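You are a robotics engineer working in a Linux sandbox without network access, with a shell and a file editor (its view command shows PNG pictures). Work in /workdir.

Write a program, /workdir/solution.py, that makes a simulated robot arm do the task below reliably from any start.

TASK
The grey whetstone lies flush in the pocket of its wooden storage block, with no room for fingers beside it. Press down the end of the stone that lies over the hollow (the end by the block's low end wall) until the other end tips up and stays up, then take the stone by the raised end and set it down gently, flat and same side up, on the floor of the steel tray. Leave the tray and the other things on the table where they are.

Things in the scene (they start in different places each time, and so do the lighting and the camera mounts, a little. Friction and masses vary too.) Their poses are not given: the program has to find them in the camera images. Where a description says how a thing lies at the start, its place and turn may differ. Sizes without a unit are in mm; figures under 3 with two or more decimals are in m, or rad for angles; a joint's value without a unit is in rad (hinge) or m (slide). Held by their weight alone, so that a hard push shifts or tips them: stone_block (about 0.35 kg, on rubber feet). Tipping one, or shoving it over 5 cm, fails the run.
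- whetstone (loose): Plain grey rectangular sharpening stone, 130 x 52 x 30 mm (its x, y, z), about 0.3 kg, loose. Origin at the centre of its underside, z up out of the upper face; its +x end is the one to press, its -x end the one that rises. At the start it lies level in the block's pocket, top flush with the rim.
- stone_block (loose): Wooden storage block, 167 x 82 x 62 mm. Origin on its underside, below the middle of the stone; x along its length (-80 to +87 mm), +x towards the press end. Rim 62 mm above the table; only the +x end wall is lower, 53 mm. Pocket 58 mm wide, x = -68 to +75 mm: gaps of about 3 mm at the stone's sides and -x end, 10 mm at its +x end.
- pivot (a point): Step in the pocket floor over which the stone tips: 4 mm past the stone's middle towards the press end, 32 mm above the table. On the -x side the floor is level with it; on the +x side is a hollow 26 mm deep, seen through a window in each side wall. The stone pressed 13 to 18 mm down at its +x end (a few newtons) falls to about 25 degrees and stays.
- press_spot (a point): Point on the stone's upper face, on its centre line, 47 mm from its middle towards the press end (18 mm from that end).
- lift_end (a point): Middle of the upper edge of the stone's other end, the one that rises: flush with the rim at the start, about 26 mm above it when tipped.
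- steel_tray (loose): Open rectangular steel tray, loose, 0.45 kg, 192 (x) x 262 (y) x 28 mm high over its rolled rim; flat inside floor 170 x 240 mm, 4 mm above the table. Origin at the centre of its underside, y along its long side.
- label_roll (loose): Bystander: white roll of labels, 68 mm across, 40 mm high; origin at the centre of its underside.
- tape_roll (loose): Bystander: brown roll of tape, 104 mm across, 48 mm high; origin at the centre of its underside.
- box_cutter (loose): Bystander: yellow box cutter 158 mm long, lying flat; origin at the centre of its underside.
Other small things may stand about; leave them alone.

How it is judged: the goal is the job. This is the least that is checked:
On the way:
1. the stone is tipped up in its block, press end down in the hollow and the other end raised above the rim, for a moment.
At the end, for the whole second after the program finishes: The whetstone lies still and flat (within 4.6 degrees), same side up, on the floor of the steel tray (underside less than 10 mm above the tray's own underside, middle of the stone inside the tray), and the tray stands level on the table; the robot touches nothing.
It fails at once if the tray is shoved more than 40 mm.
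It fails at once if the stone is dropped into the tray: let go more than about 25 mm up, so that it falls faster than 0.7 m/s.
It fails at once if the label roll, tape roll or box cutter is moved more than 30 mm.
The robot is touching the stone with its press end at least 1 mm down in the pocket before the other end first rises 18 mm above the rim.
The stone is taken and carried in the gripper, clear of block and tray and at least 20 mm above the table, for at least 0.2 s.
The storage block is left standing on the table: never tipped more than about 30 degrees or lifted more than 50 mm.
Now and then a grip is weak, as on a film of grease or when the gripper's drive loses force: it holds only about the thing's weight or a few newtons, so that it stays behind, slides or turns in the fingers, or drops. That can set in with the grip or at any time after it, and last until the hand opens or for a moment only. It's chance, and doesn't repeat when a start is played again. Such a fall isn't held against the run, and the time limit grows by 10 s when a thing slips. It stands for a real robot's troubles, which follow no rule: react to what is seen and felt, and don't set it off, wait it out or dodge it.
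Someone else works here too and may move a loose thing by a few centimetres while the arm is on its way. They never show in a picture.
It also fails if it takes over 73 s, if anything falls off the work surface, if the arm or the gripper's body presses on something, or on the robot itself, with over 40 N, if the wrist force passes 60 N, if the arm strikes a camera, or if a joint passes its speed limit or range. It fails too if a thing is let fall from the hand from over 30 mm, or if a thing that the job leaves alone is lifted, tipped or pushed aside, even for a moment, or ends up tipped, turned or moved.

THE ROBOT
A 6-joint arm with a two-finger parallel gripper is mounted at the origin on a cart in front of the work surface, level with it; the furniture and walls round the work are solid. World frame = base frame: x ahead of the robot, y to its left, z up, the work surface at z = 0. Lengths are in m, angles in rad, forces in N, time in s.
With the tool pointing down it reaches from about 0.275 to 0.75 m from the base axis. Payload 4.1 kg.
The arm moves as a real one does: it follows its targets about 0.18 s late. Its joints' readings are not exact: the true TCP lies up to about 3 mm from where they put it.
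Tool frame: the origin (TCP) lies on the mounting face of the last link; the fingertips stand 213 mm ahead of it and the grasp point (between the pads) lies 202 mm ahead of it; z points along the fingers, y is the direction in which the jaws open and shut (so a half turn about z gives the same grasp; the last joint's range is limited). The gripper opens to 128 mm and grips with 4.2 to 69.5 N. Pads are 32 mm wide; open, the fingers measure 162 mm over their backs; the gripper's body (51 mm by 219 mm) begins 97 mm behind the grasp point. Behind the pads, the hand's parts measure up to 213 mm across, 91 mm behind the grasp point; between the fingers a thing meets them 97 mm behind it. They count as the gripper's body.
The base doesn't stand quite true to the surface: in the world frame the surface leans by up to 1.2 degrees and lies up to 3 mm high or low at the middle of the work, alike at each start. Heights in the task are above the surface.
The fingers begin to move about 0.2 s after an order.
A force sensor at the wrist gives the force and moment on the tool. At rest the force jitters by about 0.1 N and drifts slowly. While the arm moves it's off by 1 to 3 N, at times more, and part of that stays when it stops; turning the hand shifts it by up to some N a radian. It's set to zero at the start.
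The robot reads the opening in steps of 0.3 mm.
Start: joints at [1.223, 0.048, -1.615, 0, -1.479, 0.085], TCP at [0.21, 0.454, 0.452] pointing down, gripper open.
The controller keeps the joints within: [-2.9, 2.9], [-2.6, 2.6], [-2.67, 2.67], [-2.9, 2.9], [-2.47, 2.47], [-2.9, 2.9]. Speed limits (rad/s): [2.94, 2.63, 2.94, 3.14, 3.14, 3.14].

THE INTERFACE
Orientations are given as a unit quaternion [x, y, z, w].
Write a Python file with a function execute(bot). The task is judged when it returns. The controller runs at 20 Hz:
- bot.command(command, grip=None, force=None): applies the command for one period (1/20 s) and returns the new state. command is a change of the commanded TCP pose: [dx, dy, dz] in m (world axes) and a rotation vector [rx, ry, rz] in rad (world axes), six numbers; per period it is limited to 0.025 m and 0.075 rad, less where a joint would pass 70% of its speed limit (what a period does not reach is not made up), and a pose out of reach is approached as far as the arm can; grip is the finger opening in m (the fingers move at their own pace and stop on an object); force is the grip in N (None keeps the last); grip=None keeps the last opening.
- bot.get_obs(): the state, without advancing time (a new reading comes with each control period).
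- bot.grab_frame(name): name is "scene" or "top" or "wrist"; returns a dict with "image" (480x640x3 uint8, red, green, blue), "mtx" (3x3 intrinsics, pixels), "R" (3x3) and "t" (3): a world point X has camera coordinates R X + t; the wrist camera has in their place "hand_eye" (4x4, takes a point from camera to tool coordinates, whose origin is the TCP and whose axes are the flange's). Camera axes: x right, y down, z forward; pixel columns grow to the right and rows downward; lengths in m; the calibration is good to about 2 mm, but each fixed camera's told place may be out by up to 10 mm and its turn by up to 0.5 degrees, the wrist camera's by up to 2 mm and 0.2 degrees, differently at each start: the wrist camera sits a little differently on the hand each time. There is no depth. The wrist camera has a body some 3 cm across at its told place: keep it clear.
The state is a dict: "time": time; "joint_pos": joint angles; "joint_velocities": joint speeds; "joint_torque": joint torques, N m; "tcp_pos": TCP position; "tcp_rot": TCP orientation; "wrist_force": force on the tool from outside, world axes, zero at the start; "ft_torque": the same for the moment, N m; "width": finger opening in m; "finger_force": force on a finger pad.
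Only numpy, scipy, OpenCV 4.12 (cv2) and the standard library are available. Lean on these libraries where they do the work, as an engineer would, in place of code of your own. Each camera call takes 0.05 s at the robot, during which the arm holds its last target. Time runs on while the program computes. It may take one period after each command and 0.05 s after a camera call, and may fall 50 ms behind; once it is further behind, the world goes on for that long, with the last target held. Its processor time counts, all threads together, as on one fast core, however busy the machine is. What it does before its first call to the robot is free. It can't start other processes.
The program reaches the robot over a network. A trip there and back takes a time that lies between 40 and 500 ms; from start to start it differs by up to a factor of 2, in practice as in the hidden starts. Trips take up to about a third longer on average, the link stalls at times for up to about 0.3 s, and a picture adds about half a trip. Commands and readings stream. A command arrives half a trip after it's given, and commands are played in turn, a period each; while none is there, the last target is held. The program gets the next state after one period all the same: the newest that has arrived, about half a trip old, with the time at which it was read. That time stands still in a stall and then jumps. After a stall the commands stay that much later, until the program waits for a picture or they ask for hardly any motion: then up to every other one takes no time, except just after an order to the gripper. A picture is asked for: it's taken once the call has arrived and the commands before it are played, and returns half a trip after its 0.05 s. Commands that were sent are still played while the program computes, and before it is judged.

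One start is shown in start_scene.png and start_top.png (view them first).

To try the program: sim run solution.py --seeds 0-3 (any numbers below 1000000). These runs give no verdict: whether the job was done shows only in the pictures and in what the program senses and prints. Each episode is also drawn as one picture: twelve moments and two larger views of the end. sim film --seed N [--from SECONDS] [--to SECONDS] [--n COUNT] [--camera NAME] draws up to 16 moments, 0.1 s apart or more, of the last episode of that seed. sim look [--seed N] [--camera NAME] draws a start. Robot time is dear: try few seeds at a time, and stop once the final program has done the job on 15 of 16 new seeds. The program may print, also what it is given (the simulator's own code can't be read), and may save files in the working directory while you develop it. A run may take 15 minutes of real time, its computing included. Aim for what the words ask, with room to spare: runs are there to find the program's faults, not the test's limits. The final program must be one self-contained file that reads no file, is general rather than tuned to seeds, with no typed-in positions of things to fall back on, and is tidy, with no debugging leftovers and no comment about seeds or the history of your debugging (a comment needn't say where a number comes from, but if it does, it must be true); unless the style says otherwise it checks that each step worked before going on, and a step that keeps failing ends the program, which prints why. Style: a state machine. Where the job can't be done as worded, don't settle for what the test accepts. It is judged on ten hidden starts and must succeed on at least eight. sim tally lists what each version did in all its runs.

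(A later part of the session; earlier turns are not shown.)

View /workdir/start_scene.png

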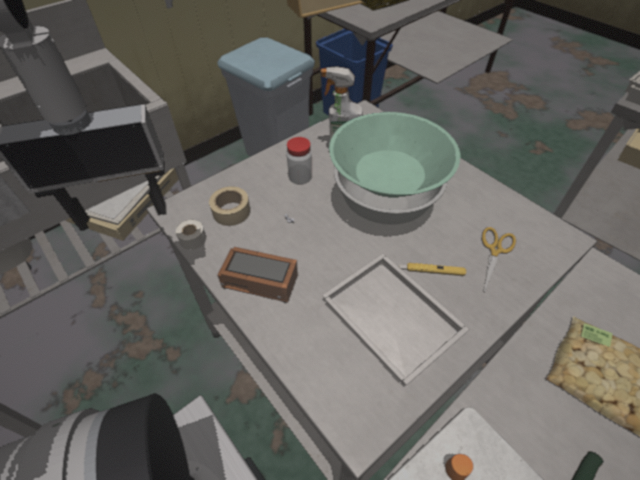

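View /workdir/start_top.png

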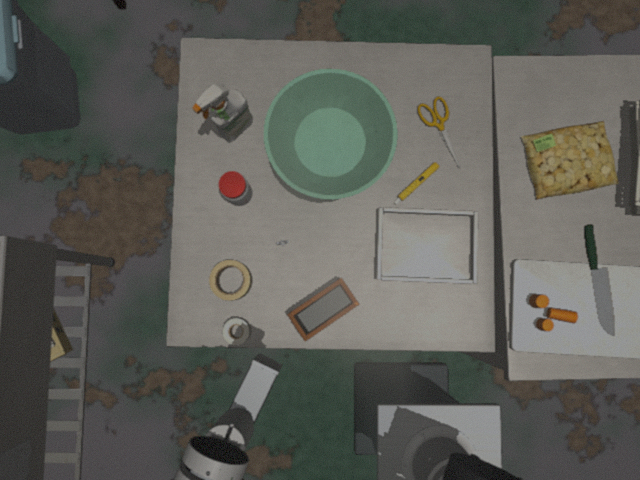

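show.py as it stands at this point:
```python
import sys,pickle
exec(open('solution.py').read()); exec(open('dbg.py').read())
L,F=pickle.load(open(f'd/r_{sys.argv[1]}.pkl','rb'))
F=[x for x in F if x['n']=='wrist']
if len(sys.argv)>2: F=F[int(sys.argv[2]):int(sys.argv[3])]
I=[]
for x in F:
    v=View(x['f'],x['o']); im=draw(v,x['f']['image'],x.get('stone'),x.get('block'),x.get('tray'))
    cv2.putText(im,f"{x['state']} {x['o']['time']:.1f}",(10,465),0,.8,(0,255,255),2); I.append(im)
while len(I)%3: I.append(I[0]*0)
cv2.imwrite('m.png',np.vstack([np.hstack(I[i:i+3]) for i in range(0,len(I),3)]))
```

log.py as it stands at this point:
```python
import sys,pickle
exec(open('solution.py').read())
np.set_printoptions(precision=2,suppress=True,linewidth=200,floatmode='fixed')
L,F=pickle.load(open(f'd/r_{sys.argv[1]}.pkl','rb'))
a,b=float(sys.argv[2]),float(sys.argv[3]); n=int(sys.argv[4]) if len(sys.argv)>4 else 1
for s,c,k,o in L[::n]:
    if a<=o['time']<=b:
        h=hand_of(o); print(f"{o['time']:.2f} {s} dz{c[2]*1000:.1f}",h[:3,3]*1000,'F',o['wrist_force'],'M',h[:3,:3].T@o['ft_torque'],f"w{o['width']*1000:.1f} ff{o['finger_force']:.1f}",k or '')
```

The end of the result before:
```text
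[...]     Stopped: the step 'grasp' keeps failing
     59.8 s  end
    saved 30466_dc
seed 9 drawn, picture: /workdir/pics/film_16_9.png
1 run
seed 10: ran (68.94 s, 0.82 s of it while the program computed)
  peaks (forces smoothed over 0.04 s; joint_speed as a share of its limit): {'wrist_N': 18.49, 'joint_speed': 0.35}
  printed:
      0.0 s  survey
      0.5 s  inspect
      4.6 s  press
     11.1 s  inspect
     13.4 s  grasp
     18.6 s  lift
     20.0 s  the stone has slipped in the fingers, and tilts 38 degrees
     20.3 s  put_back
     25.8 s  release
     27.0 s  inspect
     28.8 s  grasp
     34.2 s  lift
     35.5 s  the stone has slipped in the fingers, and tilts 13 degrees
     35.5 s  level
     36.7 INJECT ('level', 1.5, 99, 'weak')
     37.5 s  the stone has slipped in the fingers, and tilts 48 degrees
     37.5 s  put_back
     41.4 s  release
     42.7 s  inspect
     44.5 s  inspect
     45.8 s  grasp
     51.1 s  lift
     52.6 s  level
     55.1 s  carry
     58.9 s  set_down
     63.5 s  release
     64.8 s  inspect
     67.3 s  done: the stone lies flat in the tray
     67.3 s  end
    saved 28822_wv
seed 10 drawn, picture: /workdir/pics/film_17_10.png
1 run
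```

```bash
cd /workdir; python3 show.py 29406_wc 6 12; cp m.png m2.png; python3 show.py 30466_dc 6 15; cp m.png m3.png; python3 show.py 28822_wv 4 16; python3 log.py 29406_wc 25 35.5 4; python3 log.py 28822_wv 17.5 26 3; python3 log.py 30466_dc 34.5 38.5 4
```

View /workdir/m2.png

View /workdir/m3.png

View /workdir/m.png

```text
25.07 carry dz0.0 [512.90 259.92  98.87] F [ 0.50  1.56 -3.52] M [0.02 0.49 0.02] w51.7 ff60.0 
25.27 carry dz0.0 [511.65 244.75  98.97] F [ 0.67  2.03 -2.67] M [0.02 0.47 0.02] w51.7 ff60.0 {'grip': 0.0, 'force': 4.2}
25.48 carry dz0.0 [509.93 225.89  98.99] F [-0.38  1.85 -2.94] M [-0.03  0.28 -0.00] w52.0 ff4.2 
25.68 carry dz0.0 [508.52 206.20  99.13] F [0.50 1.33 0.02] M [0.15 0.31 0.04] w52.0 ff4.2 
25.87 carry dz0.0 [507.06 195.94  99.66] F [-0.58 -2.60 -1.95] M [-0.38  0.19  0.01] w52.0 ff4.2 
26.06 carry dz0.0 [511.86 223.20  99.74] F [1.05 3.00 0.56] M [ 0.27  0.33 -0.00] w52.0 ff4.2 
26.27 carry dz0.0 [509.13 226.17  97.23] F [ 0.15  0.89 -1.63] M [0.20 0.26 0.04] w52.0 ff4.2 
26.44 carry dz0.0 [509.41 225.71  99.15] F [ 0.39  0.77 -1.80] M [0.02 0.29 0.02] w52.0 ff4.2 
27.04 carry dz-0.0 [510.04 225.78  99.10] F [ 0.45  0.77 -1.14] M [0.04 0.36 0.03] w52.0 ff4.2 
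27.21 carry dz-0.0 [510.06 225.72  99.08] F [ 0.31  1.03 -1.47] M [0.16 0.32 0.02] w52.0 ff4.2 
27.38 carry dz0.0 [509.78 224.29  98.73] F [ 0.65  1.05 -1.46] M [0.18 0.30 0.03] w52.0 ff4.2 
27.65 carry dz0.0 [508.83 217.10  99.01] F [-0.80 -0.58 -1.95] M [-0.18  0.20  0.00] w52.0 ff4.2 
27.82 carry dz0.0 [511.17 224.10  99.80] F [ 0.76  1.29 -2.08] M [-0.00  0.33  0.00] w52.0 ff4.2 
28.47 put_back dz0.0 [510.08 225.39  98.99] F [-0.15  0.18 -1.29] M [-0.09  0.26  0.00] w52.0 ff4.2 
28.64 put_back dz-0.6 [510.08 225.40  98.99] F [-0.29  0.31 -1.23] M [-0.12  0.25 -0.01] w52.0 ff4.2 
28.81 put_back dz-0.0 [510.07 225.41  98.99] F [-0.17  0.24 -1.21] M [-0.11  0.27 -0.02] w52.0 ff4.2 
29.06 put_back dz-0.2 [510.36 225.55  98.06] F [ 0.70  0.46 -0.37] M [0.02 0.35 0.01] w52.0 ff4.2 
29.27 put_back dz-0.5 [510.11 225.51  96.74] F [ 0.33  0.55 -0.21] M [ 0.04  0.33 -0.01] w52.0 ff4.2 
29.48 put_back dz-0.1 [510.23 225.56  95.98] F [ 0.28  0.44 -0.38] M [0.04 0.33 0.01] w52.0 ff4.2 
29.67 put_back dz-0.4 [510.11 225.50  94.67] F [ 0.52  0.26 -0.41] M [ 0.04  0.33 -0.01] w52.0 ff4.2 
29.88 put_back dz-0.2 [510.13 225.49  93.73] F [ 0.30  0.23 -0.08] M [ 0.01  0.32 -0.01] w52.0 ff4.2 
30.07 put_back dz-0.3 [510.21 225.53  92.75] F [ 0.41  0.37 -0.00] M [0.04 0.34 0.01] w52.0 ff4.2 
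30.27 put_back dz-0.3 [510.09 225.46  91.47] F [ 0.31  0.23 -0.29] M [0.01 0.33 0.01] w52.0 ff4.2 
30.47 put_back dz-0.2 [510.16 225.48  90.59] F [0.51 0.16 0.23] M [-0.09  0.31  0.02] w52.0 ff4.2 
30.67 put_back dz-0.3 [510.08 225.42  89.33] F [ 0.93 -0.47  0.25] M [-0.28  0.29  0.04] w52.0 ff4.2 
30.86 put_back dz-0.3 [510.11 225.42  88.58] F [ 0.72 -1.14  0.21] M [-0.39  0.25  0.03] w52.0 ff4.2 
31.07 put_back dz-0.3 [510.17 225.44  87.24] F [ 0.77 -0.91  0.22] M [-0.35  0.29  0.05] w52.0 ff4.2 
31.27 put_back dz-0.2 [510.13 225.41  86.31] F [ 0.47 -1.11  0.18] M [-0.36  0.27  0.03] w52.0 ff4.2 
31.48 put_back dz-0.3 [510.25 225.46  85.33] F [ 0.77 -1.23  0.15] M [-0.36  0.27  0.04] w52.0 ff4.2 
31.68 put_back dz-0.4 [510.13 225.39  84.06] F [ 0.57 -0.71  0.67] M [-0.35  0.27  0.06] w52.0 ff4.2 
31.86 put_back dz-0.2 [510.21 225.42  83.38] F [ 0.75 -1.11  0.43] M [-0.37  0.25  0.04] w52.0 ff4.2 
32.02 put_back dz-0.1 [510.25 225.43  82.41] F [ 0.97 -0.98  0.23] M [-0.34  0.29  0.04] w52.0 ff4.2 
32.26 put_back dz-0.2 [510.12 225.45  81.18] F [ 0.51 -0.90  0.44] M [-0.35  0.27  0.04] w52.0 ff4.2 
32.47 put_back dz-0.3 [510.21 225.58  80.16] F [ 0.23 -1.22  0.15] M [-0.35  0.28  0.04] w52.0 ff4.2 
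32.68 put_back dz-0.3 [509.97 225.54  78.58] F [ 0.03 -0.56 -0.64] M [-0.24  0.32  0.02] w52.0 ff4.2 
32.84 put_back dz-0.1 [510.09 225.58  78.08] F [ 0.23 -1.30 -0.50] M [-0.31  0.26  0.04] w52.0 ff4.2 
33.08 put_back dz-0.6 [510.12 225.59  76.31] F [ 0.27  0.17 -0.77] M [-0.11  0.32  0.03] w52.0 ff4.2 
33.27 put_back dz-0.2 [510.11 225.59  75.63] F [ 0.34 -0.05 -0.83] M [-0.10  0.32  0.02] w52.0 ff4.2 
33.43 put_back dz-0.1 [510.25 225.64  74.77] F [ 0.25  0.10 -0.49] M [-0.11  0.32  0.03] w52.0 ff4.2 
33.67 put_back dz-0.6 [510.05 225.54  73.19] F [ 0.32  0.54 -1.00] M [0.03 0.31 0.00] w52.0 ff4.2 
33.88 put_back dz-0.1 [510.21 225.61  72.58] F [ 0.63 -0.04 -0.81] M [-0.04  0.33  0.00] w52.0 ff4.2 
34.08 put_back dz-0.4 [510.11 225.55  71.05] F [ 0.39  0.50 -0.92] M [0.04 0.34 0.00] w52.0 ff4.2 
34.26 put_back dz0.0 [510.07 225.52  70.24] F [ 0.60  0.40 -0.65] M [-0.02  0.34 -0.00] w52.0 ff4.2 
34.48 put_back dz0.0 [510.16 225.56  69.38] F [ 0.51  0.94 -0.73] M [0.05 0.33 0.01] w52.0 ff4.2 
34.67 release dz0.0 [510.07 225.51  69.02] F [ 0.26  1.07 -0.74] M [0.03 0.31 0.00] w52.0 ff4.2 
34.86 release dz0.0 [510.06 225.52  69.01] F [ 0.12  0.70 -1.00] M [-0.04  0.26 -0.01] w51.4 ff30.0 
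35.07 release dz0.0 [510.05 225.54  69.02] F [-0.03  0.72  0.33] M [0.01 0.23 0.01] w68.1 ff0.0 
35.27 release dz0.8 [510.05 225.54  69.02] F [0.16 0.77 0.18] M [0.01 0.22 0.02] w70.1 ff0.0 
35.48 release dz5.4 [510.05 225.53  69.02] F [0.02 0.61 0.23] M [-0.00  0.22  0.00] w70.1 ff0.0 
17.62 grasp dz0.0 [537.45 186.97  69.10] F [-0.17 -0.17 -0.40] M [ 0.03 -0.26 -0.01] w70.1 ff0.0 
17.78 grasp dz0.0 [537.73 187.03  68.87] F [ 0.01 -0.07 -0.29] M [ 0.01 -0.27 -0.00] w70.1 ff0.0 {'grip': 0.0, 'force': 60.0}
17.95 grasp dz0.0 [537.73 186.98  68.67] F [-0.01 -0.32 -0.29] M [ 0.02 -0.27 -0.01] w70.1 ff0.0 
18.06 grasp dz0.0 [537.73 186.99  68.65] F [ 0.12 -0.21 -0.34] M [ 0.02 -0.26 -0.00] w70.1 ff0.0 
18.23 grasp dz0.0 [537.74 186.99  68.64] F [-0.06 -0.23 -0.39] M [ 0.03 -0.26 -0.02] w60.0 ff0.0 
18.40 grasp dz0.0 [537.90 186.99  68.67] F [ 0.14 -0.19  0.39] M [ 0.07 -0.25  0.06] w51.7 ff59.8 
18.56 grasp dz0.0 [537.87 186.98  68.63] F [-0.01  0.33 -0.12] M [ 0.14 -0.33  0.01] w51.7 ff41.3 
18.69 lift dz1.5 [537.87 186.97  68.62] F [0.07 0.39 0.06] M [ 0.14 -0.35  0.02] w51.7 ff41.0 
18.83 lift dz3.6 [537.87 186.97  68.63] F [ 0.17  0.38 -0.14] M [ 0.16 -0.35 -0.00] w51.7 ff41.0 
18.98 lift dz3.6 [537.83 186.87  68.66] F [ 0.40  1.29 -0.69] M [ 0.34 -0.47  0.06] w51.7 ff41.0 
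19.13 lift dz1.5 [537.16 185.01  72.58] F [-0.90  0.24 -3.07] M [ 0.01 -0.45  0.00] w51.7 ff41.0 
19.29 lift dz0.0 [540.21 184.41  85.22] F [-0.57  0.77 -1.65] M [-0.01 -0.44  0.01] w51.7 ff41.0 
19.46 lift dz0.0 [542.61 183.59  96.66] F [ 0.05 -1.21 -2.27] M [-0.31 -0.29 -0.02] w51.4 ff60.0 
19.61 lift dz0.0 [542.56 183.12  98.60] F [-0.14 -0.42 -3.16] M [ 0.02 -0.34  0.01] w51.4 ff60.0 
20.11 lift dz0.0 [541.95 182.78  98.32] F [-0.20 -0.13 -3.37] M [ 0.01 -0.34 -0.00] w51.4 ff60.0 
20.27 lift dz0.0 [542.01 182.82  98.39] F [ 0.01 -0.21 -3.24] M [ 0.02 -0.34 -0.01] w51.4 ff60.0 
20.38 put_back dz0.0 [541.86 182.95  98.38] F [ 0.37 -0.50 -3.47] M [ 0.01 -0.29 -0.01] w51.4 ff60.0 
20.56 put_back dz0.0 [538.85 185.82  98.16] F [-0.40 -0.17 -2.56] M [ 0.01 -0.37 -0.00] w51.4 ff60.0 
20.71 put_back dz-1.8 [537.65 187.05  98.60] F [-0.09 -0.22 -3.05] M [ 0.01 -0.35 -0.01] w51.4 ff60.0 {'grip': 0.0, 'force': 6}
20.85 put_back dz-0.7 [537.65 187.10  98.67] F [-0.81  0.00 -2.61] M [-0.04 -0.49 -0.02] w52.0 ff6.0 
21.01 put_back dz0.0 [538.41 186.54  98.07] F [-0.78  0.13 -0.92] M [-0.05 -0.53 -0.03] w52.0 ff6.0 
21.14 put_back dz0.0 [541.64 183.32  94.32] F [ 0.25  0.14 -0.96] M [ 0.13 -0.31  0.02] w52.0 ff6.0 
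21.30 put_back dz0.0 [543.01 181.18  91.61] F [ 0.97 -0.63 -0.46] M [ 0.16 -0.19  0.04] w52.0 ff6.0 
21.46 put_back dz-0.6 [543.12 181.24  91.83] F [-0.14  0.03 -2.00] M [-0.01 -0.49 -0.01] w52.0 ff6.0 
21.61 put_back dz-0.6 [543.35 181.39  92.20] F [-0.38 -0.24 -2.40] M [-0.03 -0.40 -0.02] w52.0 ff6.0 
21.74 put_back dz0.0 [543.54 181.52  92.29] F [-0.07 -0.50 -2.80] M [-0.06 -0.35 -0.02] w52.0 ff6.0 
21.87 put_back dz0.0 [543.99 181.89  92.03] F [-0.07 -0.70 -1.15] M [-0.06 -0.22 -0.04] w52.0 ff6.0 
22.07 put_back dz-0.6 [543.84 181.65  90.39] F [ 0.79 -0.79 -0.20] M [ 0.13 -0.15  0.03] w52.0 ff6.0 
22.21 put_back dz-0.2 [543.65 181.56  89.89] F [ 0.93 -0.99  0.10] M [ 0.07 -0.13  0.00] w52.0 ff6.0 
22.37 put_back dz-0.3 [543.62 181.60  88.95] F [ 0.86 -0.89  0.57] M [ 0.04 -0.12  0.00] w52.0 ff6.0 
22.52 put_back dz-0.5 [543.33 181.44  87.58] F [ 1.11 -0.90  0.03] M [ 0.08 -0.16  0.01] w52.0 ff6.0 
22.67 put_back dz-0.2 [543.38 181.42  87.01] F [ 0.75 -1.04  0.20] M [-0.07 -0.15 -0.03] w52.0 ff6.0 
22.81 put_back dz-0.3 [543.50 181.51  86.10] F [ 0.61 -0.83  0.07] M [-0.01 -0.13 -0.01] w52.0 ff6.0 
22.93 put_back dz-0.4 [543.38 181.48  85.01] F [ 0.25 -0.62  0.09] M [ 0.04 -0.19  0.02] w52.0 ff6.0 
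23.12 put_back dz-0.3 [543.36 181.49  84.14] F [-0.12 -0.56  0.21] M [-0.06 -0.30 -0.01] w52.0 ff6.0 
23.25 put_back dz-0.3 [543.40 181.58  83.24] F [-0.39  0.07  0.51] M [ 0.01 -0.45  0.00] w52.0 ff6.0 
23.41 put_back dz-0.4 [543.34 181.55  82.15] F [-0.78  0.38  0.78] M [ 0.02 -0.50  0.00] w52.0 ff6.0 
23.56 put_back dz-0.2 [543.37 181.57  81.50] F [-0.68  0.33  0.88] M [-0.06 -0.49 -0.02] w52.0 ff6.0 
23.71 put_back dz-0.3 [543.43 181.60  80.70] F [-0.42  0.60  0.85] M [-0.03 -0.47 -0.00] w52.0 ff6.0 
23.86 put_back dz-0.3 [543.43 181.61  79.61] F [-0.23  0.55  1.03] M [ 0.06 -0.45  0.00] w52.0 ff6.0 
24.02 put_back dz-0.3 [543.40 181.57  78.80] F [-0.33  0.25  1.13] M [-0.01 -0.45  0.00] w52.0 ff6.0 
24.12 put_back dz-0.3 [543.46 181.60  78.21] F [-0.43  0.14  1.02] M [-0.03 -0.43 -0.03] w52.0 ff6.0 
24.32 put_back dz-0.6 [543.39 181.59  76.66] F [0.16 0.03 1.42] M [ 0.06 -0.41 -0.02] w52.0 ff6.0 
24.46 put_back dz-0.2 [543.39 181.56  76.01] F [-0.16  0.11  1.70] M [-0.02 -0.41 -0.01] w52.0 ff6.0 
24.60 put_back dz-0.2 [543.49 181.62  75.24] F [-0.36  0.08  1.79] M [-0.04 -0.40 -0.02] w52.0 ff6.0 
24.73 put_back dz-0.6 [543.43 181.61  74.09] F [0.29 0.30 1.78] M [ 0.04 -0.36  0.02] w52.0 ff6.0 
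24.89 put_back dz-0.3 [543.39 181.58  73.29] F [-0.34  0.23  1.85] M [-0.02 -0.36 -0.01] w52.0 ff6.0 
25.07 put_back dz-0.3 [543.46 181.63  72.20] F [-0.01  0.33  2.00] M [ 0.00 -0.33 -0.01] w52.0 ff6.0 
25.18 put_back dz-0.1 [543.42 181.61  71.35] F [-0.20  0.05  1.63] M [ 0.04 -0.30 -0.00] w52.0 ff6.0 
25.36 put_back dz-0.2 [543.43 181.61  70.36] F [ 0.21 -0.25  1.89] M [-0.02 -0.28 -0.02] w52.0 ff6.0 
25.50 put_back dz-0.3 [543.43 181.62  69.43] F [ 0.11 -0.22  2.47] M [-0.00 -0.23 -0.00] w52.0 ff6.0 
25.65 put_back dz-0.3 [543.43 181.62  68.52] F [ 0.11 -0.09  2.24] M [ 0.01 -0.22  0.00] w52.0 ff6.0 
25.78 release dz0.0 [543.58 181.52  67.82] F [ 0.95 -1.68  3.70] M [-0.08  0.17  0.00] w52.0 ff6.0 {'grip': np.float64(0.06999999999999999), 'force': 30}
25.96 release dz0.0 [543.78 181.45  67.19] F [ 0.61 -1.79  8.93] M [-0.32  0.40 -0.05] w51.7 ff32.3 
34.73 grasp dz-2.1 [457.60 170.25  82.58] F [-0.39 -0.56 -0.54] M [ 0.01  0.01 -0.01] w70.1 ff0.0 
34.92 grasp dz-2.9 [457.86 170.39  81.57] F [-0.25 -0.74 -0.10] M [ 0.01  0.02 -0.01] w70.1 ff0.0 
35.12 grasp dz-2.1 [457.67 170.37  74.94] F [-0.89 -0.77 -0.14] M [ 0.02  0.02 -0.02] w70.1 ff0.0 
35.32 grasp dz-0.3 [457.04 170.02  63.68] F [-0.47  0.36 -0.01] M [ 0.01  0.02 -0.00] w70.1 ff0.0 
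35.51 grasp dz0.0 [456.97 169.67  54.79] F [-0.42 -0.76 -0.63] M [0.02 0.02 0.00] w70.1 ff0.0 
35.66 grasp dz-0.6 [457.27 169.50  51.71] F [-0.33 -0.16 -0.40] M [ 0.04  0.03 -0.02] w70.1 ff0.0 
35.91 grasp dz-0.0 [457.89 169.67  51.21] F [-0.59 -0.37 -0.38] M [ 0.03  0.03 -0.01] w70.1 ff0.0 
36.12 grasp dz-0.4 [457.85 169.62  49.85] F [-0.29 -0.31 -0.31] M [ 0.03  0.03 -0.01] w70.1 ff0.0 
36.31 grasp dz-0.5 [457.45 169.40  48.57] F [-0.48 -0.17 -0.25] M [ 0.02 -0.00  0.01] w70.1 ff0.0 
36.45 grasp dz-0.0 [457.81 169.56  48.34] F [-0.65 -0.57 -0.10] M [ 0.03  0.01 -0.02] w70.1 ff0.0 
36.71 grasp dz-0.6 [457.53 169.33  46.24] F [-0.55 -0.25 -0.71] M [ 0.02  0.02 -0.01] w70.1 ff0.0 
36.92 grasp dz-0.0 [457.67 169.40  45.91] F [-0.35 -0.34 -0.43] M [ 0.01  0.00 -0.01] w70.1 ff0.0 
37.12 grasp dz-0.5 [457.81 169.49  44.54] F [-0.31 -0.03 -0.21] M [0.02 0.02 0.00] w70.1 ff0.0 
37.33 grasp dz0.0 [457.48 169.25  43.18] F [-0.39 -0.13 -0.00] M [ 0.03  0.01 -0.01] w70.1 ff0.0 
37.52 grasp dz0.0 [457.77 169.40  42.75] F [-0.14 -0.40 -0.24] M [ 0.03  0.01 -0.01] w70.1 ff0.0 
37.72 grasp dz0.0 [457.62 169.33  42.38] F [-0.20 -0.16 -0.15] M [ 0.02  0.03 -0.01] w70.1 ff0.0 
37.90 grasp dz0.0 [457.65 169.32  42.38] F [-0.22 -0.17 -0.36] M [ 0.02  0.01 -0.02] w70.1 ff0.0 
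38.12 grasp dz0.0 [457.68 169.28  42.39] F [-0.16 -0.28 -0.36] M [ 0.03  0.01 -0.01] w48.6 ff0.0 
38.30 grasp dz0.0 [457.88 169.11  42.48] F [-0.43  0.37  4.50] M [ 0.33 -0.03 -0.07] w28.6 ff44.2
```

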